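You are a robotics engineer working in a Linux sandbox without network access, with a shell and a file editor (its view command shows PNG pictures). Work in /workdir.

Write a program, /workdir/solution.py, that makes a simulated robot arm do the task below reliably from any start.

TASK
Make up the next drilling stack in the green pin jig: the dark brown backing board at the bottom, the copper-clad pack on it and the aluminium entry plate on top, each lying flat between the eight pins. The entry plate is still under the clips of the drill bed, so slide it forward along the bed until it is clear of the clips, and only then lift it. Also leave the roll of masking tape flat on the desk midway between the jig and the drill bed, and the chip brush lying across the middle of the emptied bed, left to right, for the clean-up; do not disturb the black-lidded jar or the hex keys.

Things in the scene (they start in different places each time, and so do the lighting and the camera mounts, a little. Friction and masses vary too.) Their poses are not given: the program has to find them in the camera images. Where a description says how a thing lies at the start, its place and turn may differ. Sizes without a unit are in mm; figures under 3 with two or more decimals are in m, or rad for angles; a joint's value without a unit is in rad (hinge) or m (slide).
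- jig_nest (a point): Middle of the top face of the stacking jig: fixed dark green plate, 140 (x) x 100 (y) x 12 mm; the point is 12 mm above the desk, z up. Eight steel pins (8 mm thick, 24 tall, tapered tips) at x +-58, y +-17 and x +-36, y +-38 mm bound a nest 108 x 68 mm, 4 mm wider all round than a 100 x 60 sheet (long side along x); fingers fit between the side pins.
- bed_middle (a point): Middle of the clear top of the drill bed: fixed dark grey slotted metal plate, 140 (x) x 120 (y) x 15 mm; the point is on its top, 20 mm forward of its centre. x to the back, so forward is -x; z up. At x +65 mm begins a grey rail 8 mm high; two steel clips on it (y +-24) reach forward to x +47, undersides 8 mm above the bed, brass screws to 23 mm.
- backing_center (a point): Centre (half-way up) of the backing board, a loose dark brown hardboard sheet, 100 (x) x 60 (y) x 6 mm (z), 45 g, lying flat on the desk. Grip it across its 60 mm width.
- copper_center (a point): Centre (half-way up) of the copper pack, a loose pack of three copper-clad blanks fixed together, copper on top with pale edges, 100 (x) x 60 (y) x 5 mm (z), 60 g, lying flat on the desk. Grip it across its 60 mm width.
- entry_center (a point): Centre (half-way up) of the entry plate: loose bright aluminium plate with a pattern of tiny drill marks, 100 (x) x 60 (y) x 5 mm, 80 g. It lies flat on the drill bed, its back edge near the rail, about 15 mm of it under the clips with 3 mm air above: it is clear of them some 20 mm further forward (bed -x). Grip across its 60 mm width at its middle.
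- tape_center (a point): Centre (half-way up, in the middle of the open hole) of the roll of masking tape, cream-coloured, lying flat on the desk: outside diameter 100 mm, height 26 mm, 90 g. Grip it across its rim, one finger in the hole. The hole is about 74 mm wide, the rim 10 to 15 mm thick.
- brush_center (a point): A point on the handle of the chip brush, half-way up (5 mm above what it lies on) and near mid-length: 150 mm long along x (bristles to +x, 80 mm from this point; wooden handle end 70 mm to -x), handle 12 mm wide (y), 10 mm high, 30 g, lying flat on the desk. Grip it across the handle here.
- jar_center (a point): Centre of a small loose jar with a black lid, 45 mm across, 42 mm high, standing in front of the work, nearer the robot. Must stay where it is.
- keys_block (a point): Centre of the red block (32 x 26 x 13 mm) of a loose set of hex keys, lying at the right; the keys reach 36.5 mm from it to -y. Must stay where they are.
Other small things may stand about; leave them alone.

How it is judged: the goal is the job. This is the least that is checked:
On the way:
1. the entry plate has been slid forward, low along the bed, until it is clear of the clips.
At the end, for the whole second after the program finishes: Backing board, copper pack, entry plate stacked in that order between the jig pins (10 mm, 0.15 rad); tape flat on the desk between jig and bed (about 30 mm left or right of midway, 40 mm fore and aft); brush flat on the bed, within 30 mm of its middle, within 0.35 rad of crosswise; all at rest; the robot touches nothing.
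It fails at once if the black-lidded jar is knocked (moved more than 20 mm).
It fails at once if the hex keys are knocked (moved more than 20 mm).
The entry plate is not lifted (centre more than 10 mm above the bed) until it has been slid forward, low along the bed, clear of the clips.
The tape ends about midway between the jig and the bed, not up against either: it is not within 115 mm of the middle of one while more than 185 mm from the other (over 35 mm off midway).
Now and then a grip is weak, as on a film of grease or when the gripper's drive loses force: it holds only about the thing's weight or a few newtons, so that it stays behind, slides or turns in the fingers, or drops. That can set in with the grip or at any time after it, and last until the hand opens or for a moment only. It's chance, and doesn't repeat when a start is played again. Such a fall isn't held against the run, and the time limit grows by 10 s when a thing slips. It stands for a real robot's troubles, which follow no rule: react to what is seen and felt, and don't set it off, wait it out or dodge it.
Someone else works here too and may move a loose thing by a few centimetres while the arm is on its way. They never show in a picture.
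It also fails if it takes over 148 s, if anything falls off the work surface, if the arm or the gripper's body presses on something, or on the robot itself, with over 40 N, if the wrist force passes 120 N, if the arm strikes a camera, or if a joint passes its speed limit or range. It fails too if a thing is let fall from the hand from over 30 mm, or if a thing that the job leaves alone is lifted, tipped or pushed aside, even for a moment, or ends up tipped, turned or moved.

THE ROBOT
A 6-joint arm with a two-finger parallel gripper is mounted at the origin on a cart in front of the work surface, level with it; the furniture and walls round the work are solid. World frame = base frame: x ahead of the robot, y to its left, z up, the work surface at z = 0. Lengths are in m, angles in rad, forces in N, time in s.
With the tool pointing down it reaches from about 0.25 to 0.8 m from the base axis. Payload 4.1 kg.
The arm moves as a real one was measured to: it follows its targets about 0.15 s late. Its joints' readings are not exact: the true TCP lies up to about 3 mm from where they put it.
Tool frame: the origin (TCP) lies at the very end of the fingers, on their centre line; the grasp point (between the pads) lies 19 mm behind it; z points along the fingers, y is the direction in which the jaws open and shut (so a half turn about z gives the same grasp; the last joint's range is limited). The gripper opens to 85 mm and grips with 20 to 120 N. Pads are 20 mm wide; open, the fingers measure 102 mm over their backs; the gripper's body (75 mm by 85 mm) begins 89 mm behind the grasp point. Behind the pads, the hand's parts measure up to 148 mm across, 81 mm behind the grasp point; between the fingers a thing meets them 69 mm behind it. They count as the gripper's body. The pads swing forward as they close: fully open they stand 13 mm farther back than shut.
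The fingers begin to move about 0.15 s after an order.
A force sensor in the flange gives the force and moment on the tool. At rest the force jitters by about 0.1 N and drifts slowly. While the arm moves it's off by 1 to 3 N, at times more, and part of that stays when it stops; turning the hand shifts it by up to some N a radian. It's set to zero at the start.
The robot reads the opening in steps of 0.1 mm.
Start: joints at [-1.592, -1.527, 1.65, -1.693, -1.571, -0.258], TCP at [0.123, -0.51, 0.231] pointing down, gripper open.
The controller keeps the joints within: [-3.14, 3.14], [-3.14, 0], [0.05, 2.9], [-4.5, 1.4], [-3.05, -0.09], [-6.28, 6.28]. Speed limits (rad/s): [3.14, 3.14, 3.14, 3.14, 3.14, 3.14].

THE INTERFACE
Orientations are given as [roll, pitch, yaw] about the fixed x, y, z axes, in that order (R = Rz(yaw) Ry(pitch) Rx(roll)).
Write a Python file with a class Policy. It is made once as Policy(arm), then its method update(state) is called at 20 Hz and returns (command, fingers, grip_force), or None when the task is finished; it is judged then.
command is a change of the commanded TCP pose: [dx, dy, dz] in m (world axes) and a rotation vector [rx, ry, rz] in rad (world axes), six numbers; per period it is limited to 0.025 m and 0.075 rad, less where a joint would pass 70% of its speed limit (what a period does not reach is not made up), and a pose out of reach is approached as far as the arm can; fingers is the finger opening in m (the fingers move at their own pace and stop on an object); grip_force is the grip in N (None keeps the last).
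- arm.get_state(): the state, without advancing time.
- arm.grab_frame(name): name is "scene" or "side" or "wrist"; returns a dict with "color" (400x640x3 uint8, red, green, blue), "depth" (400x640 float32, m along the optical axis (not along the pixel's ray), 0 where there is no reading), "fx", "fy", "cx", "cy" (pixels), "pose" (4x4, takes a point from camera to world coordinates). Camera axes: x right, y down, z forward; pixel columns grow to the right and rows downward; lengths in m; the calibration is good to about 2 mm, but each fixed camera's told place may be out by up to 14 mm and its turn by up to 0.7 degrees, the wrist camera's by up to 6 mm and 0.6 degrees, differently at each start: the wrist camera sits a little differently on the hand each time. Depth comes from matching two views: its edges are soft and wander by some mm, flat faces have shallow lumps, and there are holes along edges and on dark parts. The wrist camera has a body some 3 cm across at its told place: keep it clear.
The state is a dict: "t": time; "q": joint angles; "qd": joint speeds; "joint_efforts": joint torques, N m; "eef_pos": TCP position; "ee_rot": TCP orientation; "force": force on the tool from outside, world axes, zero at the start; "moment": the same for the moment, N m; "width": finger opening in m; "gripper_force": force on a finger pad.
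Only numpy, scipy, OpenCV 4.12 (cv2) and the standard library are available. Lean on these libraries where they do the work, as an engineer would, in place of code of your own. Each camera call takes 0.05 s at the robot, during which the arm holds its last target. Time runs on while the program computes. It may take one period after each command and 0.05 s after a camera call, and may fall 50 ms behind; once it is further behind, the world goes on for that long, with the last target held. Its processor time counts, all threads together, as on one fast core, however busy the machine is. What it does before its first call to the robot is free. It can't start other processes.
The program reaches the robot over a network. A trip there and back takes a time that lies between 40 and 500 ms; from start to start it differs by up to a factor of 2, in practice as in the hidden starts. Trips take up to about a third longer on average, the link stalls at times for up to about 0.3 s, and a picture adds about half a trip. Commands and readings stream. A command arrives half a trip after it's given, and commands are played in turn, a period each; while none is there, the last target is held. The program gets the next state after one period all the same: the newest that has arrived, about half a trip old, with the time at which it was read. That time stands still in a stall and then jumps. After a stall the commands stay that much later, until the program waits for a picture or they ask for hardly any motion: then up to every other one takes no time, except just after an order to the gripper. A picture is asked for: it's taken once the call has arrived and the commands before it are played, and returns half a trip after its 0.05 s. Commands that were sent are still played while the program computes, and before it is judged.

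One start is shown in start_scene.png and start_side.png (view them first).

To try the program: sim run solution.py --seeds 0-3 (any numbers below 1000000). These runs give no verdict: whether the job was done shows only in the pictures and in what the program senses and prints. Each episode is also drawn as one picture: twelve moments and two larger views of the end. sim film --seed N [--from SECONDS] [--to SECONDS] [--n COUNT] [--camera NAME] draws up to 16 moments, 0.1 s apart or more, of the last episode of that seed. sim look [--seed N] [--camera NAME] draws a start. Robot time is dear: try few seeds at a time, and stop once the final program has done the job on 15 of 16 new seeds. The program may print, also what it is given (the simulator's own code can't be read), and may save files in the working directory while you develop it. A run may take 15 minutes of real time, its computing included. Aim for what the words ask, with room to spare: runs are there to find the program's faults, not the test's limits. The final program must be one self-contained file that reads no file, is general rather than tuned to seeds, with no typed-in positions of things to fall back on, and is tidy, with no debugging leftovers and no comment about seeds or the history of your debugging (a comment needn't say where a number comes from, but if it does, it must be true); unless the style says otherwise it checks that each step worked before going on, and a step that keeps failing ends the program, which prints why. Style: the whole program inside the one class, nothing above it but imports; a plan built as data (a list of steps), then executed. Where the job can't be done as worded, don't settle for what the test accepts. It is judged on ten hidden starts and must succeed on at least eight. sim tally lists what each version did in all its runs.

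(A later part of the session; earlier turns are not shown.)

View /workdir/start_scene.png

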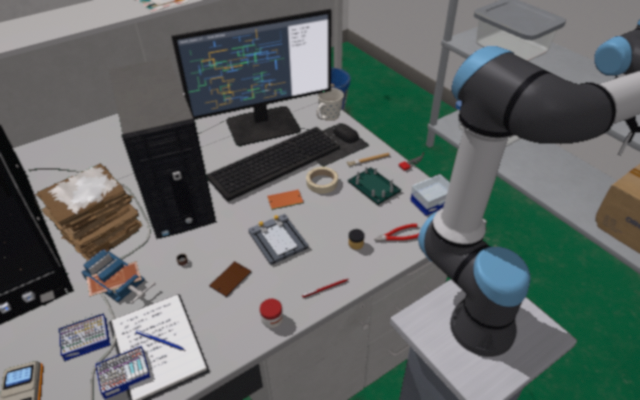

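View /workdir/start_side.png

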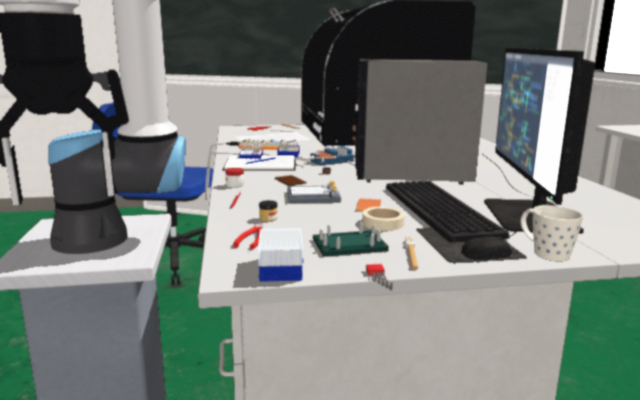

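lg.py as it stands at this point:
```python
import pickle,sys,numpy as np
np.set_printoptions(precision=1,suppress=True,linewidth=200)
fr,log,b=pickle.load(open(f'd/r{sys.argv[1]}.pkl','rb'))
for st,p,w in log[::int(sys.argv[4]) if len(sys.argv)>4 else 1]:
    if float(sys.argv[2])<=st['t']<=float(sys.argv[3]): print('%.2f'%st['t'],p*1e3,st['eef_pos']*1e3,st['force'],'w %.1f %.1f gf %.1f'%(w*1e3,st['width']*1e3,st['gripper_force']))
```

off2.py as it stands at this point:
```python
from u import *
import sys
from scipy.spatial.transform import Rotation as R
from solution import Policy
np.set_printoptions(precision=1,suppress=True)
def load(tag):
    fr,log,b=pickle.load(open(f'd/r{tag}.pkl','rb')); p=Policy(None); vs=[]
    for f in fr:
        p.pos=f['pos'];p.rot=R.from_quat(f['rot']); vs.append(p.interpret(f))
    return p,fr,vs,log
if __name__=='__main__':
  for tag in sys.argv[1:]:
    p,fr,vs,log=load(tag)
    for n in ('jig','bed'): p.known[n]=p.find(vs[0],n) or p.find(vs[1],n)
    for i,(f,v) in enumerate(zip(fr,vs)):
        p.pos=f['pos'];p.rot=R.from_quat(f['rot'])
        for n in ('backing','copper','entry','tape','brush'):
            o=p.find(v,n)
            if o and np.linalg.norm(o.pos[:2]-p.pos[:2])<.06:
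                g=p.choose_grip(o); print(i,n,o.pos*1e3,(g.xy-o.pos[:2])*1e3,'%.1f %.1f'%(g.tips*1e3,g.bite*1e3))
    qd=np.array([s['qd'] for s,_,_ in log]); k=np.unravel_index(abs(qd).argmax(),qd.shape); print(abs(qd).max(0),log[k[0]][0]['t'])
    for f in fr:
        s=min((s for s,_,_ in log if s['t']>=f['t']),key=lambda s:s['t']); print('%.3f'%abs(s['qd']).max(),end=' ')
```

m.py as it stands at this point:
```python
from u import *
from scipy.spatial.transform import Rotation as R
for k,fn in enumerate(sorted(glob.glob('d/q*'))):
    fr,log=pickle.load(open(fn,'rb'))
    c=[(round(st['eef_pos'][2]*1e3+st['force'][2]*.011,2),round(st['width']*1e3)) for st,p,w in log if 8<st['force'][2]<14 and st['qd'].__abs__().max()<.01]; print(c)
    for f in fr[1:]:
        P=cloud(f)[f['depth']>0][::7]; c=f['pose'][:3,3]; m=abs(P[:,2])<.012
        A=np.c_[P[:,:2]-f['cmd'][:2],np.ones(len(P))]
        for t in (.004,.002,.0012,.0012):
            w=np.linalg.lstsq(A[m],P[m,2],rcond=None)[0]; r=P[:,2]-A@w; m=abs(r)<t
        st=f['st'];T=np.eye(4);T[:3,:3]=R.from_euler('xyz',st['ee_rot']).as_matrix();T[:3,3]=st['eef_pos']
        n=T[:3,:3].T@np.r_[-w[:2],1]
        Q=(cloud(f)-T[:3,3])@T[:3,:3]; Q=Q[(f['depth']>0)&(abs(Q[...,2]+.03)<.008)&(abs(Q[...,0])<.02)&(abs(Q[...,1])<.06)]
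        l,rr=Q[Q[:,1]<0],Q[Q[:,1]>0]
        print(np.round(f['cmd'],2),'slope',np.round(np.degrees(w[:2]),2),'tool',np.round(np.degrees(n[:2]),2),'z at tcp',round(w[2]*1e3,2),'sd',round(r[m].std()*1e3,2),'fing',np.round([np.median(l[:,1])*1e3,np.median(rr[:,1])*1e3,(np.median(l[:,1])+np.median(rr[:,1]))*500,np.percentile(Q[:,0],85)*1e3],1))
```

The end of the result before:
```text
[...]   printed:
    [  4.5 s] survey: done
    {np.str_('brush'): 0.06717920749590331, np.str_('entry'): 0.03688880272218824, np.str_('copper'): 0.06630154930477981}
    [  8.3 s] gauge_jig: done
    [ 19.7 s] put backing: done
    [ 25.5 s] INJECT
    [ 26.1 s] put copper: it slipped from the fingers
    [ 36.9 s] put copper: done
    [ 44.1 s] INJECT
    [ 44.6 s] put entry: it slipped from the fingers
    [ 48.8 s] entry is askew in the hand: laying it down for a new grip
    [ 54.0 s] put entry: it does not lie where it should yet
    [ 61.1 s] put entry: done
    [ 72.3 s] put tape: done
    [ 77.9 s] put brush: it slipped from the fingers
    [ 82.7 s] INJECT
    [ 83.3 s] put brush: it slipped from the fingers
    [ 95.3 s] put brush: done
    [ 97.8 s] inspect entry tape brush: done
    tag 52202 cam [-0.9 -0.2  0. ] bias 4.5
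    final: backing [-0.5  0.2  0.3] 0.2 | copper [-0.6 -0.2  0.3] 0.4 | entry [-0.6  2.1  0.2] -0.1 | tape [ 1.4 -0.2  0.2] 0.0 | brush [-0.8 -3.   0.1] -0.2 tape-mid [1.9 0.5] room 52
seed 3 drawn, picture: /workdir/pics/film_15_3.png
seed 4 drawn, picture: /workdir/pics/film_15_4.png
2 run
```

```bash
cd /workdir; tail -n +15 d/r67356.txt | head -60; echo; tail -n +22 d/r52202.txt; sim film --seed 3 --from 35 --to 50 --n 16 --camera wrist
```

```text
  4.4 >> survey: done
  7.0 #2 jig [467.4 -53.6  12.4] 0.5 t0.0 s0.88
 10.0 >> gauge_jig: done
 12.6 #3 backing [ 642.5 -155.1    6.2] -83.6 t0.1 s0.90
 13.4 #4 backing [ 642.7 -155.1    6.2] -83.6 t0.1 s0.98
      grip off [0. 0.] yaw 1.68 tips 0.8 bite 5.4
      gripped w 56.2 f 47.6 push [-2.1  1.3 10.8]
 16.8 >> INJECT
 17.5 >> put backing: it slipped from the fingers
 20.2 #5 backing [565.9 -84.4  14. ] 47.6 t8.2 s0.91
 21.8 #6 backing [567.1 -84.4  13.9] 47.6 t8.1 s0.95
      grip off [12.3 10.5] yaw 0.83 tips 0.8 bite 8.2
      gripped w 56.5 f 47.3 push [ 1.9 -0.7  6.3]
 26.6 #7 backing* [466.5 -55.2  81. ] 0.3 t8.3 s0.61
 30.1 #8 backing [467.8 -53.2  18.3] 0.0 t0.0 s0.71
 30.1 >> put backing: done
 32.3 #9 copper [690.9 121.2   5.2] -76.0 t0.1 s0.92
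      grip off [-3.9 -1. ] yaw -1.33 tips 0.8 bite 4.4
      gripped w 55.9 f 48.4 push [-0.1  0.7  9.5]
 35.6 >> INJECT
 36.1 >> put copper: it slipped from the fingers
 38.9 #10 copper [516.   26.7  18.9] -34.2 t14.2 s0.96
 42.5 #11 copper [518.2  26.3  19. ] -34.1 t14.3 s0.74
      grip off [-5.5  6.1] yaw -0.60 tips 11.7 bite 3.1
      gripped w 56.1 f 45.6 push [-1.8  0.9 10.2]
 45.0 >> copper is askew in the hand: laying it down for a new grip
 46.0 #12 copper* [556.8 125.1  74.9] -34.2 t14.2 s0.76
 49.4 #13 copper [557.2 125.1   5.3] -34.8 t0.0 s0.73
 49.4 >> put copper: it does not lie where it should yet
 50.1 #14 copper [557.  125.3   5.2] -34.9 t0.0 s0.72
      grip off [0. 0.] yaw -0.61 tips 0.8 bite 4.4
      gripped w 56.2 f 46.6 push [-2.   0.5 12.2]
 53.9 #15 copper* [468.2 -52.7  72.2] 0.0 t0.2 s0.71
 56.6 #16 copper [466.6 -53.9  23.3] 1.3 t0.0 s0.74
 56.6 >> put copper: done
 58.4 #17 entry [457.4 273.8  20.3] 6.6 t0.0 s0.73
 58.4 #17 bed [468.  271.8  15.3] 5.5 t0.0 s0.36
      grip off [0. 0.] yaw 0.12 tips 15.8 bite 4.4
      gripped w 56.2 f 45.8 push [-2.7 -0.5 12.8]
 61.5 #18 entry [432.5 272.   20.3] 6.8 t0.0 s0.80
 63.9 >> INJECT
 64.3 >> put entry: it slipped from the fingers
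 65.4 #19 entry [460.3 -48.3  35.3] -11.7 t8.0 s0.79
 65.4 #19 bed NONE
 66.3 #20 entry [460.5 -48.5  35.2] -11.7 t8.0 s0.79
 66.3 #20 bed NONE
      grip off [0. 0.] yaw -0.20 tips 23.7 bite 8.4
      gripped w 56.5 f 46.4 push [0.9 0.3 8. ]
 71.1 #21 entry* [467.1 -53.5  79.3] 0.3 t8.2 s0.78
 74.6 #22 entry [466.6 -53.2  28.3] 1.3 t0.0 s0.75
 74.6 >> put entry: done
 76.4 #23 tape [615.5  13.7  26.2] 0.0 t0.0 s0.71
      grip off [  0.  -43.5] yaw 0.00 tips 8.2 bite 18.0
      gripped w 11.7 f 42.1 push [-1.6 -0.2  3. ]
 82.3 #24 tape* [484.  105.9  81.7] 10.2 t0.1 s0.59
 86.0 #25 tape [483.5 108.5  26.2] 3.2 t0.1 s0.70
 86.0 >> put tape: done
 88.7 #26 brush [444.6 447.1  10.2] 102.5 t0.1 s0.88
      grip off [0. 0.] yaw -1.35 tips 1.7 bite 8.5
      gripped w 8.0 f 46.3 push [ 0.2 -0.2  3. ]

 19.7 #5 backing [551.7 288.   18.3] 4.2 t0.1 s0.92
 19.7 >> put backing: done
 22.1 #6 copper [510.7 461.4   5.3] -74.7 t0.0 s0.94
      grip off [0. 0.] yaw -1.30 tips 0.9 bite 4.4
      gripped w 55.9 f 48.3 push [-0.7  0.2  8.6]
 25.5 >> INJECT
 26.1 >> put copper: it slipped from the fingers
 28.2 #7 copper [555.  387.4   5.2] 5.8 t0.1 s0.83
 30.5 #8 copper [555.5 388.8   5.2] 5.8 t0.1 s0.93
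      grip off [0. 0.] yaw 0.10 tips 0.8 bite 4.4
      gripped w 55.9 f 48.8 push [-0.6  0.4  8.8]
 34.2 #9 copper* [552.5 288.8  71.8] 4.2 t0.1 s0.91
 36.9 #10 copper [551.6 287.6  23.3] 4.4 t0.1 s0.94
 36.9 >> put copper: done
 38.8 #11 entry [513.7 -43.4  20.3] -2.1 t0.1 s0.92
 38.8 #11 bed [523.9 -50.6  15.4] -3.0 t0.0 s0.35
      grip off [0. 0.] yaw -0.04 tips 15.8 bite 4.4
      gripped w 56.2 f 45.9 push [-0.8  0.5 13.2]
 42.0 #12 entry [489.  -41.4  20.3] -1.8 t0.0 s0.97
 44.1 >> INJECT
 44.6 >> put entry: it slipped from the fingers
 45.2 #13 entry [549.4 277.1  35.3] 0.1 t12.6 s0.97
 45.2 #13 bed NONE
      grip off [ 0. -4.] yaw 0.00 tips 22.8 bite 6.9
      gripped w 55.3 f 47.3 push [0.1 0.9 8. ]
 48.8 >> entry is askew in the hand: laying it down for a new grip
 49.9 #14 entry* [566.  164.1  79.9] 0.1 t14.1 s0.96
 54.0 #15 entry [566.4 164.    5.2] 1.0 t0.1 s0.97
 54.0 >> put entry: it does not lie where it should yet
 54.7 #16 entry [566.2 164.3   5.2] 0.9 t0.0 s0.98
 54.7 #16 bed [526.7 -50.   15.3] -2.3 t0.0 s0.40
      grip off [0. 0.] yaw 0.02 tips 0.8 bite 4.4
      gripped w 56.1 f 47.0 push [-1.9 -0.1 11.3]
 58.4 #17 entry* [552.8 286.2  71.7] 4.2 t0.1 s0.95
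 61.1 #18 entry [551.6 290.   28.2] 4.0 t0.1 s0.95
 61.1 >> put entry: done
 63.1 #19 tape [666.5 -47.6  26.2] 1.1 t0.0 s0.72
      grip off [  0.  -43.5] yaw 0.00 tips 8.2 bite 18.0
      gripped w 11.3 f 45.4 push [ 0.9 -0.3  3. ]
 68.7 #20 tape* [529.  118.7  81.6] -0.0 t0.3 s0.57
 72.3 #21 tape [531.4 119.8  26.2] -0.0 t0.1 s0.70
 72.3 >> put tape: done
 74.7 #22 brush [673.8 222.8  10. ] 94.4 t0.0 s0.88
      grip off [0. 0.] yaw -1.49 tips 1.5 bite 8.5
      gripped w 8.0 f 46.3 push [-0.3  0.4  2.2]
 77.9 >> put brush: it slipped from the fingers
 78.6 #23 brush [674.2 222.6  10. ] 94.9 t0.1 s0.94
      grip off [0. 0.] yaw -1.49 tips 1.5 bite 8.5
      gripped w 8.0 f 46.3 push [-0.8 -0.4  2.8]
 82.7 >> INJECT
 83.3 >> put brush: it slipped from the fingers
 87.9 #24 brush [527.5 -10.   25.2] 90.0 t0.0 s0.90
 88.8 #25 brush [528.2  -8.9  25.1] 90.0 t0.0 s0.86
      grip off [0. 8.] yaw 1.57 tips 16.6 bite 8.5
      gripped w 8.0 f 46.3 push [-0.2  1.1  4. ]
 92.5 #26 brush* [506.5 -46.2  72.5] 88.2 t0.1 s0.64
 95.3 #27 brush [505.9 -52.2  25.1] 87.5 t0.1 s0.86
 95.3 >> put brush: done
 97.8 #28 entry [549.3 289.4  28.2] 3.8 t0.1 s0.92
 97.8 #28 tape [531.4 120.3  26.2] 1.5 t0.1 s0.76
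 97.8 #28 brush [509.8 -51.   25.1] 87.5 t0.0 s0.92
 97.8 >> inspect entry tape brush: done
picture: /workdir/pics/part_0_3.png
```

```bash
cd /workdir; python3 lg.py 74011 27.2 28.6; echo; python3 lg.py 67191 27 28.1; echo; python3 lg.py 52202 76.5 78; cat > m.py <<'E'
from off2 import *
p,fr,vs,log=load(67356)
P=np.vstack([v.points[~v.hand|(v.points[...,2]<.1)] for v in vs[:2]])
for nm,m in (('box',(P[:,1]<-.1)&(P[:,0]<.47)&(P[:,0]>.25)&(P[:,2]>.03)),('redjar',(P[:,1]>.3)&(P[:,1]<.46)&(P[:,0]<.37)&(P[:,0]>.25)&(P[:,2]>.03))):
    print(nm,np.percentile(P[m],[0.5,99.5],axis=0)*1e3)
cv2.imwrite('t.png',cv2.resize(p.bare[::-1,::-1].astype('u1')*255,None,fx=2,fy=2))
E
python3 m.py; grep -h "#2 jig\|bed \[" d/*.txt | grep -v "#0\|#1 "
```

View /workdir/pics/part_0_3.png

View /workdir/t.png

```text
27.23 [677.2  51.1  -2.4] [677.2  51.1  -2.4] [-3.3  0.8  0.6] w 48.0 72.4 gf 0.0
27.28 [677.2  51.1  -2.4] [677.2  51.1  -2.4] [-3.1  1.1  0.1] w 48.0 65.8 gf 0.0
27.34 [677.2  51.1  -2.4] [677.4  51.1  -2.2] [-11.7   2.2  24.6] w 48.0 57.5 gf 29.8
27.38 [677.2  51.1  -2.4] [677.8  51.1  -1.5] [-4.2  1.6  8.3] w 48.0 55.9 gf 48.3
27.44 [677.2  51.1  -1.1] [677.8  51.1  -1.5] [-4.2  1.3  9. ] w 48.0 55.9 gf 48.3
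27.48 [677.2  51.1   2.9] [677.8  51.1  -1.5] [-4.2  1.4  9.3] w 48.0 55.9 gf 48.3
27.52 [677.2  51.1   9.2] [677.8  51.1  -1.5] [-4.1  1.1  9. ] w 48.0 55.9 gf 48.3
27.58 [677.2  51.1  17.3] [677.8  51.1  -1.5] [-4.1  1.5  8.9] w 48.0 55.9 gf 48.3
27.62 [677.2  51.1  26.5] [677.8  51.1  -1.5] [-3.8  1.3  8.7] w 48.0 55.9 gf 48.3
27.68 [677.2  51.1  36.1] [677.7  51.1  -1.3] [-2.3  1.4  0.7] w 48.0 55.9 gf 47.6
27.72 [677.2  51.1  45.3] [677.3  51.1  -1. ] [-3.2  1.6 -1.2] w 48.0 55.9 gf 47.7
27.78 [677.2  51.1  53.4] [676.9  51.1   2.2] [-2.8  0.8 -1.7] w 48.0 55.9 gf 47.7
27.84 [677.2  51.1  59.6] [676.9  51.1   7.9] [-4.2  1.  -2.3] w 48.0 55.9 gf 47.7
27.88 [677.2  51.1  63.6] [677.   51.1  13.4] [-3.6  0.9 -1.5] w 48.0 55.9 gf 47.7
27.94 [677.2  51.1  65. ] [677.1  51.1  22.7] [-3.2  2.  -1.8] w 48.0 55.9 gf 47.7
27.97 [677.  51.  65.] [677.2  51.1  27. ] [-2.2  1.7 -0.9] w 48.0 55.9 gf 47.7
28.04 [676.4  50.6  65. ] [677.4  51.1  40. ] [-3.   0.1 -0.8] w 48.0 55.9 gf 47.7
28.09 [675.4  50.   65. ] [677.5  51.1  47.9] [-3.3  1.2 -0.3] w 48.0 55.9 gf 47.7
28.13 [674.   49.1  65. ] [677.6  51.1  53.5] [-3.2  0.6  0. ] w 48.0 55.9 gf 47.7
28.19 [672.3  47.9  65. ] [677.6  51.1  59.1] [-3.1  1.1  0.2] w 48.0 55.9 gf 47.7
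28.24 [670.1  46.6  65. ] [677.5  51.   62. ] [-2.6  1.2 -0.2] w 48.0 55.9 gf 47.7
28.28 [667.6  45.   65. ] [677.2  50.9  63.3] [-3.1  1.  -0.7] w 48.0 57.2 gf 33.0
28.34 [664.7  43.1  65. ] [676.5  50.6  64.2] [-2.6  1.1 -0.2] w 48.0 59.7 gf 3.2
28.36 [661.4  41.   65. ] [676.2  50.4  64.4] [-2.8  1.3  0.4] w 48.0 59.1 gf 0.0
28.36 [657.8  38.8  65. ] [676.2  50.4  64.4] [-2.8  1.3  0.4] w 48.0 59.1 gf 0.0
28.49 [659.3  39.7  65. ] [672.8  48.3  64.9] [-2.6  2.2 -0.2] w 73.0 47.9 gf 0.0
28.52 [663.  42.  65.] [671.5  47.5  64.9] [-2.5  1.5 -0. ] w 73.0 47.9 gf 0.0
28.58 [667.6  45.   65. ] [669.4  46.1  65. ] [-2.1  1.9 -0.1] w 73.0 47.9 gf 0.0

27.01 [498.2  72.5  -3. ] [498.3  72.5  -0.8] [-1.6  0.1  0.1] w 73.0 73.0 gf 0.0
27.06 [498.2  72.5  -3. ] [498.2  72.5  -1.5] [-1.3 -0.2 -0.1] w 73.0 73.0 gf 0.0
27.12 [498.2  72.5  -3. ] [498.2  72.5  -2.2] [-1.5  0.   0.1] w 73.0 73.0 gf 0.0
27.16 [498.2  72.5  -3. ] [498.2  72.5  -2.5] [-1.8 -0.4 -0.2] w 48.0 73.0 gf 0.0
27.21 [498.2  72.5  -3. ] [498.2  72.5  -2.7] [-1.6 -0.1 -0.1] w 48.0 73.0 gf 0.0
27.27 [498.2  72.5  -3. ] [498.2  72.5  -2.9] [-1.7 -0.2  0.2] w 48.0 73.0 gf 0.0
27.32 [498.2  72.5  -3. ] [498.2  72.5  -3. ] [-1.7 -0.2  0.1] w 48.0 73.0 gf 0.0
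27.37 [498.2  72.5  -3. ] [498.2  72.5  -3. ] [-1.5 -0.3  0.2] w 48.0 73.0 gf 0.0
27.41 [498.2  72.5  -3. ] [498.2  72.5  -3. ] [-1.8 -0.3 -0.3] w 48.0 72.4 gf 0.0
27.47 [498.2  72.5  -3. ] [498.2  72.5  -3. ] [-1.6 -0.2 -0.3] w 48.0 64.6 gf 0.0
27.52 [498.2  72.5  -3. ] [498.3  72.5  -2.9] [-17.2   0.5  37.7] w 48.0 57.5 gf 32.2
27.57 [498.2  72.5  -3. ] [498.8  72.5  -2.3] [-6.5  0.4 15.1] w 48.0 56.5 gf 44.6
27.62 [498.2  72.5  -1.6] [498.8  72.5  -2.2] [-6.3  0.3 15. ] w 48.0 56.5 gf 44.6
27.67 [498.2  72.5   2.4] [498.8  72.5  -2.2] [-6.3  0.4 15.2] w 48.0 56.5 gf 44.6
27.72 [498.2  72.5   8.7] [498.8  72.5  -2.4] [-1.4 -0.   5.9] w 48.0 56.1 gf 49.0
27.77 [498.2  72.5  16.9] [498.6  72.5  -2.6] [-2.  -0.4 -1.4] w 48.0 58.8 gf 16.7
27.82 [498.2  72.5  26.1] [498.2  72.5  -2.4] [-1.8 -0.4 -0.9] w 48.0 59.7 gf 3.5
27.87 [498.2  72.5  35.8] [498.   72.5  -0.9] [-1.6 -0.4 -1.5] w 48.0 59.9 gf 0.8
27.92 [498.2  72.5  45.1] [498.   72.5   2.4] [-1.3  0.2 -2.1] w 48.0 59.7 gf 0.0
27.97 [498.2  72.5  53.3] [498.   72.5   7.5] [-0.7 -0.4 -1.8] w 48.0 52.3 gf 0.0
28.02 [498.2  72.5  55. ] [498.1  72.5  14.4] [-1.6  0.  -2.1] w 48.0 48.1 gf 0.0
28.07 [498.2  72.5  59.1] [498.2  72.5  22.4] [-1.3 -0.1 -1.5] w 48.0 47.9 gf 0.0

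76.51 [673.8 222.8   4.1] [673.8 222.8   7.1] [-0.1  0.4  0.5] w 36.0 36.0 gf 0.0
76.56 [673.8 222.8   3.7] [673.8 222.8   6.7] [-0.   0.5  0.9] w 36.0 36.0 gf 0.0
76.61 [673.8 222.8   3.2] [673.8 222.8   6.2] [-0.4  0.3  0.6] w 36.0 36.0 gf 0.0
76.67 [673.8 222.8   3. ] [673.8 222.8   5.7] [0.  0.4 0.7] w 36.0 36.0 gf 0.0
76.70 [673.8 222.8   3. ] [673.8 222.8   5.3] [-0.1  0.4  0.8] w 36.0 36.0 gf 0.0
76.77 [673.8 222.8   3. ] [673.8 222.8   4.7] [-0.1  0.8  0.6] w 36.0 36.0 gf 0.0
76.81 [673.8 222.8   3. ] [673.8 222.8   4.3] [-0.4  0.9  0.5] w 36.0 36.0 gf 0.0
76.86 [673.8 222.8   3. ] [673.8 222.8   3.8] [-0.3  1.   0.6] w 36.0 36.0 gf 0.0
76.92 [673.8 222.8   3. ] [673.8 222.8   3.4] [-0.1  0.7  0.5] w 0.0 36.0 gf 0.0
76.97 [673.8 222.8   3. ] [673.8 222.8   3.2] [-0.3  0.7  0.6] w 0.0 36.0 gf 0.0
77.01 [673.8 222.8   3. ] [673.8 222.8   3.1] [-0.5  0.9  0.2] w 0.0 36.0 gf 0.0
77.05 [673.8 222.8   3. ] [673.8 222.8   3. ] [-0.4  0.9  0.2] w 0.0 36.0 gf 0.0
77.12 [673.8 222.8   3. ] [673.8 222.8   3. ] [-0.4  0.9  0.3] w 0.0 36.0 gf 0.0
77.16 [673.8 222.8   3. ] [673.8 222.8   3. ] [-0.4  0.9  0.2] w 0.0 36.0 gf 0.0
77.21 [673.8 222.8   3. ] [673.8 222.8   3. ] [-0.3  1.   0.3] w 0.0 32.5 gf 0.0
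77.26 [673.8 222.8   3. ] [673.8 222.8   3. ] [-0.5  0.9  0.2] w 0.0 25.2 gf 0.0
77.32 [673.8 222.8   3. ] [673.8 222.8   3. ] [-0.7  0.8  0.1] w 0.0 16.4 gf 0.0
77.37 [673.8 222.8   3. ] [673.9 222.8   3.1] [-0.5  0.1  2.2] w 0.0 9.2 gf 30.8
77.41 [673.8 222.8   3. ] [674.  222.8   3.2] [-0.5  0.5  1.9] w 0.0 8.0 gf 46.3
77.46 [673.8 222.8   4.5] [674.  222.8   3.2] [-0.4  0.7  2.3] w 0.0 8.0 gf 46.3
77.52 [673.8 222.8   8.9] [674.  222.8   3.2] [-0.4  0.7  2.5] w 0.0 8.0 gf 46.3
77.56 [673.8 222.8  15.8] [674.  222.8   3.2] [-0.4  0.6  2.6] w 0.0 8.0 gf 46.4
77.61 [673.8 222.8  24.4] [674.  222.8   3.2] [-0.6  0.6 -0.2] w 0.0 9.7 gf 29.8
77.67 [673.8 222.8  34. ] [673.7 222.8   3.2] [-0.3  1.  -0.1] w 0.0 11.8 gf 1.9
77.71 [673.8 222.8  43.6] [673.7 222.8   3.9] [-0.2  0.8 -0.9] w 0.0 11.9 gf 1.1
77.76 [673.8 222.8  52.2] [673.6 222.7   6.1] [-0.1  0.9 -0.6] w 0.0 11.9 gf 0.5
77.81 [673.8 222.8  59.1] [673.5 222.7  10.3] [-0.3  0.9 -1.4] w 0.0 11.9 gf 0.4
77.86 [673.8 222.8  63.5] [673.6 222.7  16.5] [-0.2  1.  -0.6] w 0.0 8.8 gf 0.0
77.92 [673.8 222.8  64.2] [673.7 222.8  25.6] [-0.1  0.3 -0.7] w 0.0 0.3 gf 0.0
77.96 [673.8 222.8  65. ] [673.8 222.8  32.7] [-0.2  1.2 -0.5] w 0.0 0.0 gf 0.0
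box [[ 296.3 -261.6   31. ]
 [ 449.6 -150.1   96. ]]
redjar [[285.7 365.5  30.5]
 [356.  449.   68.5]]
  7.1 #2 jig [515.9 -55.9  12.4] -1.7 t0.0 s0.88
 34.3 #9 bed [499.4 271.4  15.3] -0.8 t0.1 s0.36
  7.2 #2 jig [535.7 -23.9  12.4] 6.0 t0.0 s0.88
 34.5 #9 bed [466.1 308.1  15.4] 4.2 t0.1 s0.36
  6.3 #2 jig [552.2 287.8  12.4] 4.0 t0.1 s0.89
 31.2 #9 bed [523.9 -50.7  15.3] -3.1 t0.0 s0.36
  6.3 #2 jig [552.2 287.8  12.3] 4.0 t0.1 s0.89
 38.8 #11 bed [523.9 -50.6  15.4] -3.0 t0.0 s0.35
 54.7 #16 bed [526.7 -50.   15.3] -2.3 t0.0 s0.40
  7.1 #2 jig [467.2 -53.2  12.4] 0.0 t0.0 s0.88
  7.0 #2 jig [467.4 -53.6  12.4] 0.5 t0.0 s0.88
 58.4 #17 bed [468.  271.8  15.3] 5.5 t0.0 s0.36
  6.4 #2 jig [471.4 261.1  12.4] -6.1 t0.1 s0.88
 31.7 #9 bed [477.1 -46.9  15.3] -2.8 t0.0 s0.36
  7.3 #2 jig [474.  -78.4  12.4] -6.1 t0.0 s0.88
 40.0 #11 bed [506.5 248.8  15.3] -2.2 t0.0 s0.36
  6.9 #2 jig [475.7 -22.9  12.4] 3.8 t0.0 s0.89
 43.8 #9 bed [485.5 262.   15.4] -6.1 t0.0 s0.36
 44.7 #10 bed [485.3 262.2  15.4] -6.3 t0.0 s0.37
  6.4 #2 jig [495.6 260.7  12.4] -3.7 t0.0 s0.88
 44.8 #9 bed [525.4 -58.6  15.3] -4.1 t0.0 s0.36
```

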